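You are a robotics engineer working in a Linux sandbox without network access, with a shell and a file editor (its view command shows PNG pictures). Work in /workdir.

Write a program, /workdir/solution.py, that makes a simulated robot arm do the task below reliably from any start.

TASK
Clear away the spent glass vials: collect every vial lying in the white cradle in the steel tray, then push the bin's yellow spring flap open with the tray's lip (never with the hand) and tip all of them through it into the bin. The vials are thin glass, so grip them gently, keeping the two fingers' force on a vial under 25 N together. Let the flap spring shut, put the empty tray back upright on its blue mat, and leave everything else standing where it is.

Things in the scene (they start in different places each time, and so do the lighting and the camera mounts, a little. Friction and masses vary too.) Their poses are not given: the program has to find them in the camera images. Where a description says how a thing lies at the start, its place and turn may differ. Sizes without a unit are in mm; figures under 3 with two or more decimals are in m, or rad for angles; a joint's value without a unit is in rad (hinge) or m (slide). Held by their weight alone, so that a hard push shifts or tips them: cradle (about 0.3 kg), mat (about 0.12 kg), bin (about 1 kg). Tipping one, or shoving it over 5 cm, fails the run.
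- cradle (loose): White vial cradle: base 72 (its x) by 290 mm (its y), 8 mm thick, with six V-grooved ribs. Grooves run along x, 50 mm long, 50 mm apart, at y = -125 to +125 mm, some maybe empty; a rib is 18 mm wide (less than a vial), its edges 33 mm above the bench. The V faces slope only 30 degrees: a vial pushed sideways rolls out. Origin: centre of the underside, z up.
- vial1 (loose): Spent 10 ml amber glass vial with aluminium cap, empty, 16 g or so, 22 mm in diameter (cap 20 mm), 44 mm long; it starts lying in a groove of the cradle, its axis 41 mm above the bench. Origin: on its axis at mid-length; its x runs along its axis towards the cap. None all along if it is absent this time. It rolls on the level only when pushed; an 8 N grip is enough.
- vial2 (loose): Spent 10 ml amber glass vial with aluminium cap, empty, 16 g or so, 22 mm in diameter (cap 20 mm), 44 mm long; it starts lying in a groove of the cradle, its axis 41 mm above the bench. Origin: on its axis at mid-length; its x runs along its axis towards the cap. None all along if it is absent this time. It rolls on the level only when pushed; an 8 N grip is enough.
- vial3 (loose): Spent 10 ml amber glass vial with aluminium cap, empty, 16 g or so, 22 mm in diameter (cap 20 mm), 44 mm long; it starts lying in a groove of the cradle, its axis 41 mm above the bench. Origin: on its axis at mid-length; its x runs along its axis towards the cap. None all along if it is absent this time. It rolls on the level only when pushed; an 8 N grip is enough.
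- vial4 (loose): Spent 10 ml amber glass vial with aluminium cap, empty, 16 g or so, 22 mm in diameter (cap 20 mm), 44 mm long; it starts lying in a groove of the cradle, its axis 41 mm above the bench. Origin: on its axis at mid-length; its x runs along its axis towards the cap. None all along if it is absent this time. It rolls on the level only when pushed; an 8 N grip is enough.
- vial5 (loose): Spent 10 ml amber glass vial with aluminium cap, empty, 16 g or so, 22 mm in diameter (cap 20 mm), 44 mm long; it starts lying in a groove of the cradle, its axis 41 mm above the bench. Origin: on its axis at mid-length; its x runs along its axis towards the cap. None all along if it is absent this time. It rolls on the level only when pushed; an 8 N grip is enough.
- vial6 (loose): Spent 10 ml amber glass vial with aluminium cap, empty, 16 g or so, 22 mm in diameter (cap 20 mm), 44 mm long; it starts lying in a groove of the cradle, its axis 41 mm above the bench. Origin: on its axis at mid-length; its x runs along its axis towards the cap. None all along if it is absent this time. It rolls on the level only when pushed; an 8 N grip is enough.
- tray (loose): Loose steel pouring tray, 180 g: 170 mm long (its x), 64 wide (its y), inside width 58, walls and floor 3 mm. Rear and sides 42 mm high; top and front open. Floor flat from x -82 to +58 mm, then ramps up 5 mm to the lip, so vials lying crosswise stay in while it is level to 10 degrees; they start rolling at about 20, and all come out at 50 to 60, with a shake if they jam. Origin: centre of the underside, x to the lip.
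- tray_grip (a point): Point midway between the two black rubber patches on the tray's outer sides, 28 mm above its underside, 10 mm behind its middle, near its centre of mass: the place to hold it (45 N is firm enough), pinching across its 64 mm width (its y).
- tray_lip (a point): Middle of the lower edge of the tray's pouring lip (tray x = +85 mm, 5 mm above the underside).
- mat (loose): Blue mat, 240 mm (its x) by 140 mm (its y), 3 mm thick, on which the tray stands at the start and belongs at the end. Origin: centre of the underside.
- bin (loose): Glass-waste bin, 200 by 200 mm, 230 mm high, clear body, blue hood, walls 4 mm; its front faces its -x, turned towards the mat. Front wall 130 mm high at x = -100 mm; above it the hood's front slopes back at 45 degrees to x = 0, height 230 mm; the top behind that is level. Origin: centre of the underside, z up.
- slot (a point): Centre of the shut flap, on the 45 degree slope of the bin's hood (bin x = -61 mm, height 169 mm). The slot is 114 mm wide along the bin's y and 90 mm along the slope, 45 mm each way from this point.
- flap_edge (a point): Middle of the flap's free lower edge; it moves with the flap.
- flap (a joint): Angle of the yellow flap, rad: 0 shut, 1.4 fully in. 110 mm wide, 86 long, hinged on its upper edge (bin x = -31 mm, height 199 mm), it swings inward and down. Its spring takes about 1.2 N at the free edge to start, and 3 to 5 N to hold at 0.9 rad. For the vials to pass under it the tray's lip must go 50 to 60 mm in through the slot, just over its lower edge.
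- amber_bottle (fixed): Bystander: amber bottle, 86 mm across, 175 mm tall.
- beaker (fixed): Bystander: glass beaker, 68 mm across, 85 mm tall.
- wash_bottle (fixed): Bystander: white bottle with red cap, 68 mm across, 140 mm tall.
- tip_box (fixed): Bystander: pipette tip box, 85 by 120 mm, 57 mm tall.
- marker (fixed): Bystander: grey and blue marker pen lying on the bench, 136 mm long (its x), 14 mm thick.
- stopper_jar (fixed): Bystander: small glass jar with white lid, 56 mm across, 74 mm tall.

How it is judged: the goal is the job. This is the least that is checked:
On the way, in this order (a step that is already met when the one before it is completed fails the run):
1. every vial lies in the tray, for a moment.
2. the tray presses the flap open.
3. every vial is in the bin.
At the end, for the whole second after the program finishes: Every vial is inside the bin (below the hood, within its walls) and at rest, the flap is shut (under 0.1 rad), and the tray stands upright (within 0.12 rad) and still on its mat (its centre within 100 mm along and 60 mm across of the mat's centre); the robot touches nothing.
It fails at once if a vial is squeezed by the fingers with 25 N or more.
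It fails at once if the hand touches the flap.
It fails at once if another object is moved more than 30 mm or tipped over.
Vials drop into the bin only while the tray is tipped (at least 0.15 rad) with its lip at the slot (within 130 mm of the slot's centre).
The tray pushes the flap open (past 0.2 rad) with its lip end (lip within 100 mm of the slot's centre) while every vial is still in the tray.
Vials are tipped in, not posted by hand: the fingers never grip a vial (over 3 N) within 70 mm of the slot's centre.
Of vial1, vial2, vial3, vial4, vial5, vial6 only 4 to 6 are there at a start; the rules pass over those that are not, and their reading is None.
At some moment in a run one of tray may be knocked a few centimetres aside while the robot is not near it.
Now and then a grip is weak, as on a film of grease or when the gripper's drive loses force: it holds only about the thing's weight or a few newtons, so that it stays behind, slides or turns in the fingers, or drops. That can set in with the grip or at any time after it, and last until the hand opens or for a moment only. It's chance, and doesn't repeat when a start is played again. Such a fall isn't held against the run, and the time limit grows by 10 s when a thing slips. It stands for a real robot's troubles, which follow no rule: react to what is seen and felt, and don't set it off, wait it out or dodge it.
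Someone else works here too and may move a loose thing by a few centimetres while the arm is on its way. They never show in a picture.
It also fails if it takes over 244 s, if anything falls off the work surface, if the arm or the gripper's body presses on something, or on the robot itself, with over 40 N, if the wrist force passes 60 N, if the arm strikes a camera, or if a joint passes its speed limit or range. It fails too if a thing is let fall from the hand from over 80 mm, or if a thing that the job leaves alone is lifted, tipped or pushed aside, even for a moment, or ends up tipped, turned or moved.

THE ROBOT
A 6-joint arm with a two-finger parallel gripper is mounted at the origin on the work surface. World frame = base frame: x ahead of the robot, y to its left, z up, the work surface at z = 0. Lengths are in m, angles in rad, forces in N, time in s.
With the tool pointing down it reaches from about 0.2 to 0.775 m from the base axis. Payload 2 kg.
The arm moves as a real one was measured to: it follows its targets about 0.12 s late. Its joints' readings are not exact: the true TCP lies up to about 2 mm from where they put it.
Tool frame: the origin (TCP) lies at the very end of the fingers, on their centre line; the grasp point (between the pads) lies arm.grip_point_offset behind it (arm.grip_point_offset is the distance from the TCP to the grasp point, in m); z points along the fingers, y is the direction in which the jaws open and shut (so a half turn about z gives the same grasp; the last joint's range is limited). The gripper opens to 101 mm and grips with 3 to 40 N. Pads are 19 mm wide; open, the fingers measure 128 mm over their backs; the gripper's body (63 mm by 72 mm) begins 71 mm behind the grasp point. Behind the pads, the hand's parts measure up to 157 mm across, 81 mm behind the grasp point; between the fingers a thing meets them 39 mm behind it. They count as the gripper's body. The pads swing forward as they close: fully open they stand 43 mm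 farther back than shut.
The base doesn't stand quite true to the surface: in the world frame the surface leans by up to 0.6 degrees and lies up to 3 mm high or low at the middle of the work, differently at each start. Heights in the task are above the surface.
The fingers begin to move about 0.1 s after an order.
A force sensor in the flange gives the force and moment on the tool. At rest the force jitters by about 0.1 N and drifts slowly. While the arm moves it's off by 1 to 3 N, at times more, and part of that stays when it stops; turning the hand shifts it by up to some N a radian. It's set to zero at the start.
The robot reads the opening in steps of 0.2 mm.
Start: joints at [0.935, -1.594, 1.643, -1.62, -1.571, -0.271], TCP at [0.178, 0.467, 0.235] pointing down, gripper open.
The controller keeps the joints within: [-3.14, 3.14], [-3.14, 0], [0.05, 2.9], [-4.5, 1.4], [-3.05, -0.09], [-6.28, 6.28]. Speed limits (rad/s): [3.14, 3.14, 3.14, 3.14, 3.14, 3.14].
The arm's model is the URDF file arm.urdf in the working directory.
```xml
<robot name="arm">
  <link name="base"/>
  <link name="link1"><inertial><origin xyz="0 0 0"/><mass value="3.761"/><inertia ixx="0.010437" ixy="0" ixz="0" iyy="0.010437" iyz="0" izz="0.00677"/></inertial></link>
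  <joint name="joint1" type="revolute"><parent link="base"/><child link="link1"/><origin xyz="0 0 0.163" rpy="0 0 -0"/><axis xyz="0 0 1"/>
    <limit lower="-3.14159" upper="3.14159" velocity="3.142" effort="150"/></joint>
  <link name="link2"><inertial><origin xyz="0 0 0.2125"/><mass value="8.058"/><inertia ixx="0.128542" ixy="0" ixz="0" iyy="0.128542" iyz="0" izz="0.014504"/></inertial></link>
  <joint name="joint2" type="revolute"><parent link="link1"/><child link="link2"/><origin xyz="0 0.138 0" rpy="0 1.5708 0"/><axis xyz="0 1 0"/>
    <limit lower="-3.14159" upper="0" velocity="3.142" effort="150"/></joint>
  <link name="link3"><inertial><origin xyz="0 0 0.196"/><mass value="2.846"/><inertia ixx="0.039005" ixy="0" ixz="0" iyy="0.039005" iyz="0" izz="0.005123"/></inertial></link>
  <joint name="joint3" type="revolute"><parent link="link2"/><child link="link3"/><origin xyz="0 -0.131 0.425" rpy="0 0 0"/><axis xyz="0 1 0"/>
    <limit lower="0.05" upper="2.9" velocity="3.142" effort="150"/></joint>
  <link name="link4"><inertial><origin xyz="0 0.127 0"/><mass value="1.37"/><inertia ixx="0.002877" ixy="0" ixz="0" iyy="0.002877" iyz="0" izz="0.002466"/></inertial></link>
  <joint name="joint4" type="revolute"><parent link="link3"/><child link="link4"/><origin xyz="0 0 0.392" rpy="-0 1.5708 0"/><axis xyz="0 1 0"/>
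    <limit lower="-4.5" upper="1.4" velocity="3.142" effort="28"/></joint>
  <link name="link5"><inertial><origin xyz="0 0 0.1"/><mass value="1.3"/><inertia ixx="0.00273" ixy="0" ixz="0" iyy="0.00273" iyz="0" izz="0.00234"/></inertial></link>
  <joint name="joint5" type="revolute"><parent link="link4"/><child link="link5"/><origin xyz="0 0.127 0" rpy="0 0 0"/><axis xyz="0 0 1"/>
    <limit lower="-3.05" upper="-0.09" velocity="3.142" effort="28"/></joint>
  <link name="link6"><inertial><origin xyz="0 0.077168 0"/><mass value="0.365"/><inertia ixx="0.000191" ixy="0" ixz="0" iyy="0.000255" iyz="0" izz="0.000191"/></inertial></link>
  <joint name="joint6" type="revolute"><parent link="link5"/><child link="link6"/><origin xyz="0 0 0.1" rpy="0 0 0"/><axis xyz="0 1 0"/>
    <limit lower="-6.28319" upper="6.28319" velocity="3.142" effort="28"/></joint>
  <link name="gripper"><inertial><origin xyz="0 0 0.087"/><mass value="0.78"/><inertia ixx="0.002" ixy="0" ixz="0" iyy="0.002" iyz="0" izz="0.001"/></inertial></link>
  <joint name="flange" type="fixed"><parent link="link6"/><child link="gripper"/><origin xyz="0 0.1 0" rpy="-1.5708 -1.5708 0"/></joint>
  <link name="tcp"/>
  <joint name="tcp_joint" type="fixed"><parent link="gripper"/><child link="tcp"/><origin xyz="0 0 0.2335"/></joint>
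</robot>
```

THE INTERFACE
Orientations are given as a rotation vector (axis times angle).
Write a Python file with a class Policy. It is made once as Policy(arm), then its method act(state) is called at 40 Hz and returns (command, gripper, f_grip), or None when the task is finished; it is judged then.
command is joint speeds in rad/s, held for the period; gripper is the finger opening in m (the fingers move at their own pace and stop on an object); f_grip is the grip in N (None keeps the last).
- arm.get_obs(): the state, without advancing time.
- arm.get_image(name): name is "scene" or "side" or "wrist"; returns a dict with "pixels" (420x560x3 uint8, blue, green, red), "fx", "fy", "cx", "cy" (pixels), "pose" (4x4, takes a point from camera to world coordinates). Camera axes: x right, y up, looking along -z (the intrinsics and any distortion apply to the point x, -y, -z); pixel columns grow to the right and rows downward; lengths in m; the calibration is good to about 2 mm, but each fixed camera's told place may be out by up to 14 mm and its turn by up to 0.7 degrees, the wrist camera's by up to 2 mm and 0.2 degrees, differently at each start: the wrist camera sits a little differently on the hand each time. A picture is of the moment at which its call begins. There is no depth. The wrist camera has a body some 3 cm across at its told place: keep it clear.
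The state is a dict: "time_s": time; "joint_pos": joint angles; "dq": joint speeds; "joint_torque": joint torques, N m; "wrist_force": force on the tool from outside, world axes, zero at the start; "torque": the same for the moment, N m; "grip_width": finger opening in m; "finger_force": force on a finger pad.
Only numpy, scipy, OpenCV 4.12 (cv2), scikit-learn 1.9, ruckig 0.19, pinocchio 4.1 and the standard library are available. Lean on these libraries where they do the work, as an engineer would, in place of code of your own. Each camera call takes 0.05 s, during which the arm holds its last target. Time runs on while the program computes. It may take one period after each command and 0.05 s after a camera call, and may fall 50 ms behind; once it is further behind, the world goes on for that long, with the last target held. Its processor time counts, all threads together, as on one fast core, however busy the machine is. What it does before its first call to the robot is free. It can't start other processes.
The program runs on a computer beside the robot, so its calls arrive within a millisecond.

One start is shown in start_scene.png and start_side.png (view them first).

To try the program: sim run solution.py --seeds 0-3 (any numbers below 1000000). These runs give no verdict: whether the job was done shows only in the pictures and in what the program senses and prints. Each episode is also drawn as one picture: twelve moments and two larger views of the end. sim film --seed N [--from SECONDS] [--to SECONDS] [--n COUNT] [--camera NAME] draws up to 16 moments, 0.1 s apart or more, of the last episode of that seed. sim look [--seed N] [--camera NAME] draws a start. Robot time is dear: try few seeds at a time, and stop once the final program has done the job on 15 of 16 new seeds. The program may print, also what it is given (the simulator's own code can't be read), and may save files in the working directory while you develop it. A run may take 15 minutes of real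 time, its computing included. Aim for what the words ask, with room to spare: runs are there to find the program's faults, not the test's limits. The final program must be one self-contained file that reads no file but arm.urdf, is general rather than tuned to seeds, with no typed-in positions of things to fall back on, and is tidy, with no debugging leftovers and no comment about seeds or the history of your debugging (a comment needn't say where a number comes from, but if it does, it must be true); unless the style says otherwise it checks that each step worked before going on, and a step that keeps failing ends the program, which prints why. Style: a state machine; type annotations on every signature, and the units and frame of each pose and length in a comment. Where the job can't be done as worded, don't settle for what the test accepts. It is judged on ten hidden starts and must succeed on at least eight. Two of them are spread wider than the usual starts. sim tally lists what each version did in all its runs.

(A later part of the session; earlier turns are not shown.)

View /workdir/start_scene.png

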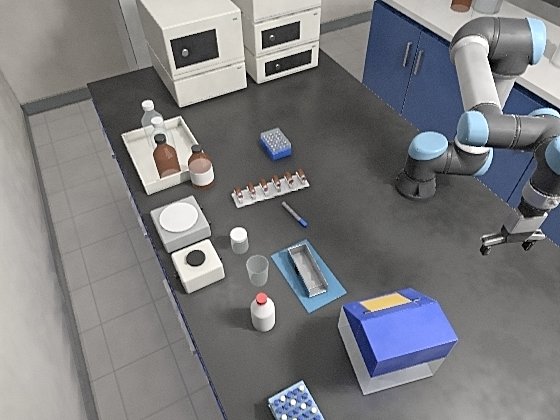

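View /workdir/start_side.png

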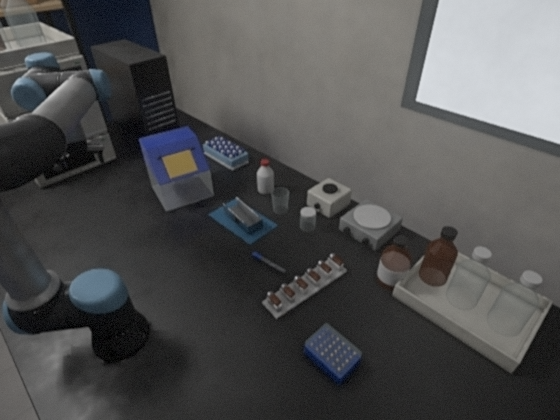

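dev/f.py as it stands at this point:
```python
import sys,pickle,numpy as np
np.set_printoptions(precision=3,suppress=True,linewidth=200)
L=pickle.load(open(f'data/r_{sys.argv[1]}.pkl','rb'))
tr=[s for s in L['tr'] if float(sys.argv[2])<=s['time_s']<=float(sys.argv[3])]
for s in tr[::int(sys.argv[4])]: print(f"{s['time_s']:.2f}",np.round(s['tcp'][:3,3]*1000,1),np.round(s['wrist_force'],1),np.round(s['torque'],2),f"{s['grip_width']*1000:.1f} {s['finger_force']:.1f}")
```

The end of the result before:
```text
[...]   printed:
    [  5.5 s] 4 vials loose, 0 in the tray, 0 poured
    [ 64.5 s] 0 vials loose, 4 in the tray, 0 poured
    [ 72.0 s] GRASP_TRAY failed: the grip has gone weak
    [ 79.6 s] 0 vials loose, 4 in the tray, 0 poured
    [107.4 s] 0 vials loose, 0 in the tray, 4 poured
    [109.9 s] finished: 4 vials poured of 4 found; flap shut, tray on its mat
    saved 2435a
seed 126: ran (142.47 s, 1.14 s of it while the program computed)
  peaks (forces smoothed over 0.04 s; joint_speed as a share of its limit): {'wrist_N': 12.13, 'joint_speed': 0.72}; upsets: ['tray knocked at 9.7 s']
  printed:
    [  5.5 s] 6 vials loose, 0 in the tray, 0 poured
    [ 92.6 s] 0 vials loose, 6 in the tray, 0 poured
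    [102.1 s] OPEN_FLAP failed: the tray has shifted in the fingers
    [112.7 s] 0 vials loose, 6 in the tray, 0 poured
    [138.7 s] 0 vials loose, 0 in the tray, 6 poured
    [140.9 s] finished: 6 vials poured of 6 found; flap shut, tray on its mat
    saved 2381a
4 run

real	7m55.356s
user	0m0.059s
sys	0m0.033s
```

```bash
cd /workdir; sed -n '/== locate_bin/,$p' data/r_2435a.txt; python3 dev/f.py 2435a 89.5 96 4; echo; sed -n '/== locate_bin/,$p' data/r_2381a.txt;  head -30 data/r_2418a.txt; grep -h offset data/r_2469a.txt
```

```text
64.5 #26 == locate_bin
66.7 #27 locate_bin [0.4312 0.4814 0.0053]@71.6 0.7917
66.7 #28 track_hood [0.4152 0.4699 0.0053]@71.6 0.8681
66.7 #28 == grasp_tray
69.1 #29 locate_tray [0.4112 0.0585 0.0035]@107.2 0.9250
71.7 #30 track_tray [-0.0001  0.0016  0.0006] [-0.  -0.5  0.3] 0.5049
72.0 #30 !! GRASP_TRAY failed: the grip has gone weak
72.0 #30 == recover
73.1 #30 == survey
79.6 #34 locate_mat [0.4515 0.0709 0.0005]@99.8 0.7842
79.6 #34 locate_tray [0.4104 0.0548 0.0035]@107.0 1.0000
79.6 #34 tray_load 4 0.0220 
79.6 #34 !! 0 vials loose, 4 in the tray, 0 poured
79.6 #34 == locate_bin
82.0 #35 locate_bin [0.4317 0.4817 0.0057]@71.5 1.0000
82.0 #36 track_hood [0.4154 0.4699 0.0057]@71.6 0.8638
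82.0 #36 == grasp_tray
84.3 #37 locate_tray [0.4102 0.0581 0.0035]@107.1 0.9250
86.9 #38 track_tray [-0.0002  0.0016  0.0007] [-0.  -0.6  0.3] 0.5098
87.7 #39 track_tray [-0.0003 -0.     -0.0002] [-0.   0.2  0. ] 0.5147
87.7 #39 == open_flap
90.1 #40 track_tray [-0.0001 -0.     -0.0005] [0.  0.3 0. ] 0.4265
90.1 #41 track_hood [0.4158 0.4695 0.0057]@71.8 0.8723
91.8 #42 track_tray [-0.0004 -0.     -0.0002] [0.  0.3 0. ] 0.4020
91.8 #42 == pour
91.8 #43 track_hood [0.4306 0.4925 0.0057]@71.8 0.8681
94.4 #44 track_tray [0.0021 0.     0.0009] [ 0.  -4.2  0. ] 0.5343
94.4 #44 track_tray [-0.0001  0.      0.0018] [ 0.  -0.5  0. ] 0.3137
94.4 #44 track_tray [0.0014 0.     0.0019] [-0. -2.  0.] 0.2794
94.4 #44 track_tray [0.0001 0.     0.0018] [-0.   0.7  0. ] 0.2745
94.4 #44 track_tray [-0.0008  0.     -0.0002] [0.  1.8 0. ] 0.5441
94.4 #44 track_tray [0.0021 0.     0.0009] [ 0.  -4.2  0. ] 0.5343
94.4 #44 track_tray [ 0.0036  0.     -0.0006] [-0.  -2.6  0. ] 0.2402
94.4 #44 track_tray [0.0015 0.     0.0007] [ 0.  -0.2  0. ] 0.2353
94.4 #44 track_tray [-0.0038  0.      0.0021] [-0.  -0.7  0. ] 0.2696
94.4 #44 track_tray [ 0.005  -0.      0.0029] [ 0.  -3.4  0. ] 0.2255
94.4 #44 track_tray [0.004  0.     0.0096] [ 0.  -5.7  0. ] 0.2794
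94.4 #44 track_tray [0.0014 0.     0.0056] [ 0.  -1.8  0. ] 0.2500
94.4 #44 track_tray [0.0014 0.     0.0074] [ 0.  -3.5  0. ] 0.2108
94.4 #44 track_tray [0.0019 0.     0.0087] [-0.  -3.6  0. ] 0.2598
94.4 #44 track_tray [0.0021 0.     0.0089] [ 0.  -4.2  0. ] 0.5441
94.4 #44 track_tray [0.0045 0.     0.0102] [-0.  -9.8  0. ] 0.5147
94.4 #44 track_tray [0.0037 0.     0.008 ] [ 0.  -7.9  0. ] 0.2598
94.4 #44 track_tray [0.0018 0.     0.0056] [-0.  -4.7  0. ] 0.1569
94.4 #44 track_tray [-0.0048  0.     -0.    ] [0.  0.5 0. ] 0.2696
94.4 #45 track_hood [0.4334 0.5019 0.0057]@71.6 0.8936
94.4 #45 tray_is_empty True 
94.4 #45 == return_tray
100.8 #45 == survey
107.4 #49 locate_mat [0.4515 0.0709 0.0003]@99.8 1.0000
107.4 #49 locate_tray [0.4506 0.0669 0.0033]@99.6 0.9750
107.4 #49 tray_load 0 -0.0820 
107.4 #49 !! 0 vials loose, 0 in the tray, 4 poured
107.4 #49 == verify
109.9 #50 locate_bin [0.4514 0.5196 0.0059]@71.5 1.0000
109.9 #51 track_hood [0.4354 0.508  0.0059]@71.6 0.8723
109.9 #51 !! finished: 4 vials poured of 4 found; flap shut, tray on its mat
89.50 [371.7 260.2 142.2] [-7.6 -1.2 -3.2] [-1.43  0.06 -0.06] 63.4 44.7
89.60 [368.1 278.7 142.2] [-7.7  1.1 -2.7] [-1.32  0.2  -0.01] 63.4 44.7
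89.70 [366.7 286.6 142.2] [-9.2  0.6 -3.9] [-1.18  0.31  0.03] 63.4 44.7
89.80 [366.5 287.2 142.2] [-8.8  1.1 -3.5] [-1.24  0.33  0.02] 63.4 44.7
89.90 [366.5 287.2 142.2] [-7.8  0.2 -3.6] [-1.36  0.28 -0.04] 63.4 44.7
90.00 [366.5 287.2 142.2] [-8.   0.5 -3.5] [-1.39  0.27 -0.05] 63.4 44.7
90.10 [366.5 287.2 142.2] [-7.9 -0.1 -3.5] [-1.4   0.27 -0.05] 63.4 44.7
90.30 [366.8 287.  142.2] [-8.3 -0.1 -3.6] [-1.39  0.28 -0.05] 63.4 44.7
90.40 [367.4 286.7 142.2] [-8.3 -0.1 -3.8] [-1.4   0.28 -0.05] 63.4 44.7
90.50 [367.5 286.7 142.2] [-8.4 -0.2 -3.8] [-1.41  0.26 -0.06] 63.4 44.7
90.60 [368.1 288.5 142.3] [-8.2 -0.1 -3.7] [-1.44  0.28 -0.05] 63.4 44.7
90.70 [369.8 293.6 142.6] [-8.1 -1.2 -3.4] [-1.46  0.29 -0.05] 63.4 44.7
90.80 [372.2 301.  143.1] [-8.3 -1.  -3.3] [-1.44  0.29 -0.05] 63.4 44.7
90.90 [374.7 308.5 143.6] [-7.9 -0.5 -4. ] [-1.4   0.27 -0.06] 63.4 44.7
91.00 [377.2 316.1 144. ] [-8.  -0.4 -3.1] [-1.39  0.28 -0.05] 63.4 44.7
91.10 [379.7 323.7 144.5] [-8.3 -0.1 -3.3] [-1.38  0.26 -0.06] 63.4 44.7
91.20 [382.3 331.3 145. ] [-8.5 -1.4 -3.8] [-1.46  0.26 -0.08] 63.4 44.7
91.30 [384.8 338.8 145.4] [-9.1 -1.8 -2.6] [-1.54  0.31 -0.07] 63.4 44.8
91.40 [386.8 345.  145.8] [-8.5 -0.1 -3.6] [-1.38  0.27 -0.06] 63.4 44.8
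91.50 [387.8 347.9 146. ] [-7.7 -0.1 -4.5] [-1.32  0.25 -0.06] 63.4 44.8
91.60 [387.9 348.3 146. ] [-8.6 -0.3 -3.8] [-1.32  0.25 -0.06] 63.4 44.8
91.70 [387.9 348.3 146. ] [-8.3 -0.4 -3.6] [-1.37  0.26 -0.06] 63.4 44.8
91.90 [387.9 348.3 146. ] [-8.2 -0.6 -3.4] [-1.38  0.28 -0.05] 63.4 44.8
92.00 [388.3 348.9 146. ] [-8.6 -0.7 -3.3] [-1.41  0.29 -0.05] 63.4 44.8
92.10 [389.8 351.3 146. ] [-8.3 -1.5 -3.1] [-1.5   0.34 -0.04] 63.4 44.7
92.20 [392.4 355.2 146. ] [-8.8 -1.4 -2.7] [-1.52  0.34 -0.03] 63.4 44.7
92.30 [395.1 359.4 146. ] [-8.2 -1.5 -2.4] [-1.52  0.35 -0.04] 63.4 44.7
92.40 [397.8 363.6 146. ] [-8.5 -1.6 -2.8] [-1.55  0.35 -0.04] 63.4 44.7
92.50 [400.4 367.6 146. ] [-9.  -2.1 -2.7] [-1.62  0.38 -0.03] 63.4 44.7
92.60 [402.2 370.4 146. ] [-9.5 -2.1 -3.1] [-1.65  0.39 -0.03] 63.4 44.7
92.70 [402.8 371.3 146. ] [-8.5 -2.6 -3. ] [-1.68  0.41 -0.03] 63.4 44.7
92.80 [402.8 371.3 146.1] [-8.5 -2.2 -3. ] [-1.72  0.44 -0.01] 63.4 44.7
92.90 [402.7 371.  147.8] [-9.1 -2.4 -2.5] [-1.55  0.32 -0.06] 63.4 44.8
93.00 [402.6 370.6 153. ] [-9.4 -3.4 -3.2] [-1.64  0.34 -0.05] 63.4 44.9
93.10 [402.7 371.1 160.8] [-10.   -4.7  -3.2] [-1.46  0.29 -0.04] 63.4 44.9
93.20 [404.2 375.6 167.7] [-10.2   0.   -0.9] [-1.15  0.14 -0.03] 63.4 44.9
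93.30 [409.4 391.3 167.3] [-9.2 -2.9  0.8] [-1.08  0.14 -0.  ] 63.4 44.9
93.40 [414.  405.1 162.5] [-10.8  -3.6   4.6] [-0.92  0.18  0.19] 63.4 45.5
93.50 [415.  408.1 164.3] [-7.2  5.1  4.7] [ 1.27 -0.67  0.16] 63.4 45.7
93.60 [415.4 409.4 164.9] [-7.8  1.2  4.8] [ 0.67 -0.57  0.22] 63.4 45.6
93.70 [415.5 409.5 165. ] [-7.   3.1  3.8] [ 0.85 -0.54  0.19] 63.4 45.7
93.80 [415.5 409.5 165. ] [-8.1  1.4  0.9] [ 0.92 -0.63  0.2 ] 63.4 45.5
93.90 [415.5 409.5 165. ] [-7.7  1.8  0.6] [ 1.05 -0.52  0.16] 63.4 45.5
94.00 [415.5 409.5 165. ] [-7.6  1.6  0.4] [ 1.07 -0.51  0.16] 63.4 45.5
94.10 [415.5 409.5 165. ] [-7.4  2.   0.6] [ 1.1  -0.56  0.17] 63.4 45.5
94.20 [415.5 409.5 165. ] [-7.5  2.   0.8] [ 1.12 -0.57  0.17] 63.4 45.5
94.30 [415.5 409.5 165. ] [-7.5  1.9  0.6] [ 1.12 -0.57  0.18] 63.4 45.5
94.40 [415.5 409.5 165. ] [-7.4  2.   0.5] [ 1.12 -0.56  0.17] 63.4 45.5
94.80 [415.4 409.3 165.3] [-7.2  1.8  0.7] [ 1.09 -0.56  0.18] 63.4 45.5
94.90 [414.6 407.2 168.7] [-7.9  1.6  0.3] [ 1.02 -0.56  0.18] 63.4 45.5
95.00 [412.8 402.4 176.4] [-8.  -2.1 -1.2] [ 0.41 -0.3   0.15] 63.4 45.4
95.10 [410.4 396.3 186.2] [-8.9 -1.3 -2.1] [ 0.1  -0.17  0.15] 63.4 45.2
95.20 [408.7 391.6 193.6] [-8.9 -2.  -2.1] [-0.   -0.15  0.14] 63.4 45.2
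95.30 [408.  389.7 196.6] [-8.7 -2.3 -0.5] [-0.08 -0.1   0.13] 63.4 45.1
95.40 [407.9 389.5 196.9] [-8.9 -1.9  0.1] [-0.06 -0.12  0.12] 63.4 45.1
95.50 [407.6 388.5 196.3] [-8.7 -1.6 -1.1] [ 0.04 -0.18  0.13] 63.4 45.2
95.60 [406.3 384.7 193.9] [-8.  -1.  -0.9] [ 0.08 -0.17  0.11] 63.4 45.2
95.70 [404.4 379.  189.3] [-8.2 -0.  -0.4] [ 0.02 -0.15  0.1 ] 63.4 45.3
95.80 [402.6 373.7 183.7] [-8.1  0.8 -1.3] [ 0.04 -0.16  0.09] 63.4 45.3
95.90 [401.1 369.3 177.4] [-8.5 -0.6 -0.7] [-0.23 -0.1   0.08] 63.4 45.3
96.00 [400.  366.  170.6] [-10.6  -0.8  -1.3] [-0.45 -0.04  0.06] 63.4 45.3

92.6 #34 == locate_bin
94.8 #35 locate_bin [ 0.5161  0.4361 -0.    ]@77.0 1.0000
94.8 #36 track_hood [ 0.5176  0.4546 -0.    ]@76.3 0.8723
94.8 #36 == grasp_tray
96.8 #37 locate_tray [0.4284 0.1539 0.002 ]@87.5 1.0000
99.4 #38 track_tray [ 0.0007  0.0004 -0.0006] [0.  0.2 0.2] 0.4314
100.2 #39 track_tray [-0.0006  0.     -0.0001] [0.  0.3 0. ] 0.4510
100.2 #39 == open_flap
102.1 #40 track_tray [ 0.001   0.     -0.0046] [0.  1.8 0. ] 0.3284
102.1 #40 track_tray [0.0001 0.     0.0016] [0.  0.4 0. ] 0.1912
102.1 #40 track_tray [ 0.0022 -0.      0.0011] [-0.  -2.1  0. ] 0.1716
102.1 #40 track_tray [0.001  0.     0.0027] [ 0. -1.  0.] 0.2304
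102.1 #40 track_tray [0.0002 0.     0.0021] [ 0.  -0.9  0. ] 0.2941
102.1 #40 track_tray [ 0.001   0.     -0.0046] [0.  1.8 0. ] 0.3284
102.1 #40 track_tray [-0.0019  0.     -0.0041] [0. 2. 0.] 0.2745
102.1 #40 track_tray [ 0.0005  0.     -0.0035] [-0.   3.3  0. ] 0.2549
102.1 #40 track_tray [ 0.0012  0.     -0.0009] [0.  1.1 0. ] 0.2304
102.1 #40 track_tray [0.0026 0.     0.0012] [-0.  -0.7  0. ] 0.2549
102.1 #40 track_tray [0.0034 0.     0.0011] [-0.  -6.1  0. ] 0.1814
102.1 #40 track_tray [-0.0044 -0.     -0.0061] [0.  6.7 0. ] 0.1471
102.1 #40 track_tray [-0.0013  0.     -0.0051] [0.  3.6 0. ] 0.1520
102.1 #40 track_tray [-0.0034 -0.     -0.0059] [0.  5.2 0. ] 0.2549
102.1 #40 track_tray [-0.0018  0.     -0.0052] [0.  3.1 0. ] 0.2157
102.1 #40 track_tray [ 0.0025 -0.      0.0024] [ 0.  -2.7  0. ] 0.2843
102.1 #40 track_tray [-0.0012  0.     -0.0023] [0.  1.5 0. ] 0.2745
102.1 #40 track_tray [ 0.0009  0.     -0.0015] [-0.   1.2  0. ] 0.1912
102.1 #40 track_tray [-0.0011 -0.      0.0008] [ 0.  -1.2  0. ] 0.2353
102.1 #40 !! OPEN_FLAP failed: the tray has shifted in the fingers
102.1 #40 == recover
102.1 #40 == return_tray
106.0 #40 == survey
112.7 #44 locate_mat [ 0.4438  0.0972 -0.001 ]@97.4 1.0000
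112.7 #44 locate_tray [0.4453 0.0947 0.002 ]@97.4 1.0000
112.7 #44 tray_load 6 0.0540 
112.7 #44 !! 0 vials loose, 6 in the tray, 0 poured
112.7 #44 == locate_bin
114.9 #45 locate_bin [0.516 0.436 0.   ]@77.1 1.0000
114.9 #46 track_hood [0.5175 0.4547 0.    ]@76.4 0.8723
114.9 #46 == grasp_tray
117.0 #47 locate_tray [0.444  0.0953 0.002 ]@97.4 1.0000
119.6 #48 track_tray [ 0.0004  0.0004 -0.0003] [-0.   0.4  0.2] 0.4657
120.4 #49 track_tray [-0.0002  0.     -0.    ] [0.  0.1 0. ] 0.4951
120.4 #49 == open_flap
122.4 #50 track_tray [-0.0002  0.      0.    ] [0.  0.1 0. ] 0.4069
122.4 #51 track_hood [0.5177 0.4543 0.    ]@76.4 0.8723
124.1 #52 track_tray [-0.0001  0.      0.0001] [0. 0. 0.] 0.3824
124.1 #52 == pour
124.1 #53 track_hood [0.5177 0.4544 0.    ]@76.4 0.9106
126.1 #54 track_tray [-0.0001 -0.      0.0001] [ 0.  -0.2  0. ] 0.5343
126.1 #55 track_hood [0.5186 0.4574 0.    ]@76.6 0.8894
126.1 #55 tray_is_empty True 
126.1 #55 == return_tray
131.9 #55 == survey
138.7 #59 locate_mat [ 0.4438  0.0972 -0.0009]@97.5 1.0000
138.7 #59 locate_tray [0.4451 0.0965 0.0021]@97.4 0.9900
138.7 #59 tray_load 0 -0.0820 
138.7 #59 !! 0 vials loose, 0 in the tray, 6 poured
138.7 #59 == verify
140.9 #60 locate_bin [0.5177 0.4429 0.    ]@77.5 1.0000
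140.9 #61 track_hood [0.5193 0.4617 0.    ]@76.9 0.8723
140.9 #61 !! finished: 6 vials poured of 6 found; flap shut, tray on its mat
0.1 #0 == survey
5.4 #6 locate_mat [ 0.4932 -0.0278 -0.0035]@82.8 0.9789
5.4 #6 locate_tray [ 0.4841 -0.0043 -0.0005]@-87.8 1.0000
5.4 #6 tray_load 0 -0.0820 
5.4 #6 !! 6 vials loose, 0 in the tray, 0 poured
5.4 #6 == pick_vial
8.3 #8 triangulate [ 0.3498 -0.2673  0.0379] 
8.3 #8 grasp [ 0.3498 -0.2673  0.0379] -83.7111 up False hem False 0 -> [ 0.3498 -0.2673  0.0292]@96.3 0.0220 0.0000
12.3 #9 == place_vial
14.1 #10 locate_tray [ 0.4837 -0.0038 -0.0005]@-87.8 1.0000
14.1 #10 tray_load 0 -0.0820 
14.1 #10 vial_offset 0.0050 
18.6 #10 == pick_vial
21.2 #12 triangulate [ 0.3993 -0.2593  0.0388] 
21.2 #12 grasp [ 0.3993 -0.2593  0.0388] -83.7081 up False hem False 0 -> [ 0.3993 -0.2593  0.0301]@96.3 0.0220 0.0000
25.2 #13 == place_vial
26.9 #14 locate_tray [ 0.4837 -0.0037 -0.0005]@-87.8 1.0000
26.9 #14 tray_load 1 -0.0200 
26.9 #14 vial_offset 0.0050 
32.4 #14 == pick_vial
35.0 #16 triangulate [ 0.449  -0.2529  0.0378] 
35.0 #16 grasp [ 0.449  -0.2529  0.0378] -83.5813 up False hem False 0 -> [ 0.449  -0.2529  0.0291]@96.4 0.0220 0.0000
38.9 #17 == place_vial
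40.6 #18 locate_tray [ 0.4837 -0.0038 -0.0005]@-87.8 1.0000
40.6 #18 tray_load 2 -0.0200 
40.6 #18 vial_offset 0.0050 
45.7 #18 == pick_vial
48.2 #20 triangulate [ 0.4988 -0.2471  0.0383] 
48.2 #20 grasp [ 0.4988 -0.2471  0.0383] -84.0430 up False hem False 0 -> [ 0.4988 -0.2471  0.0295]@96.0 0.0220 0.0000
52.2 #21 == place_vial
14.8 #10 vial_offset 0.0060 
27.7 #14 vial_offset 0.0060 
56.0 #26 vial_offset 0.0060 
71.4 #31 vial_offset 0.0060 
86.8 #36 vial_offset 0.0050 
102.2 #41 vial_offset 0.0050
```

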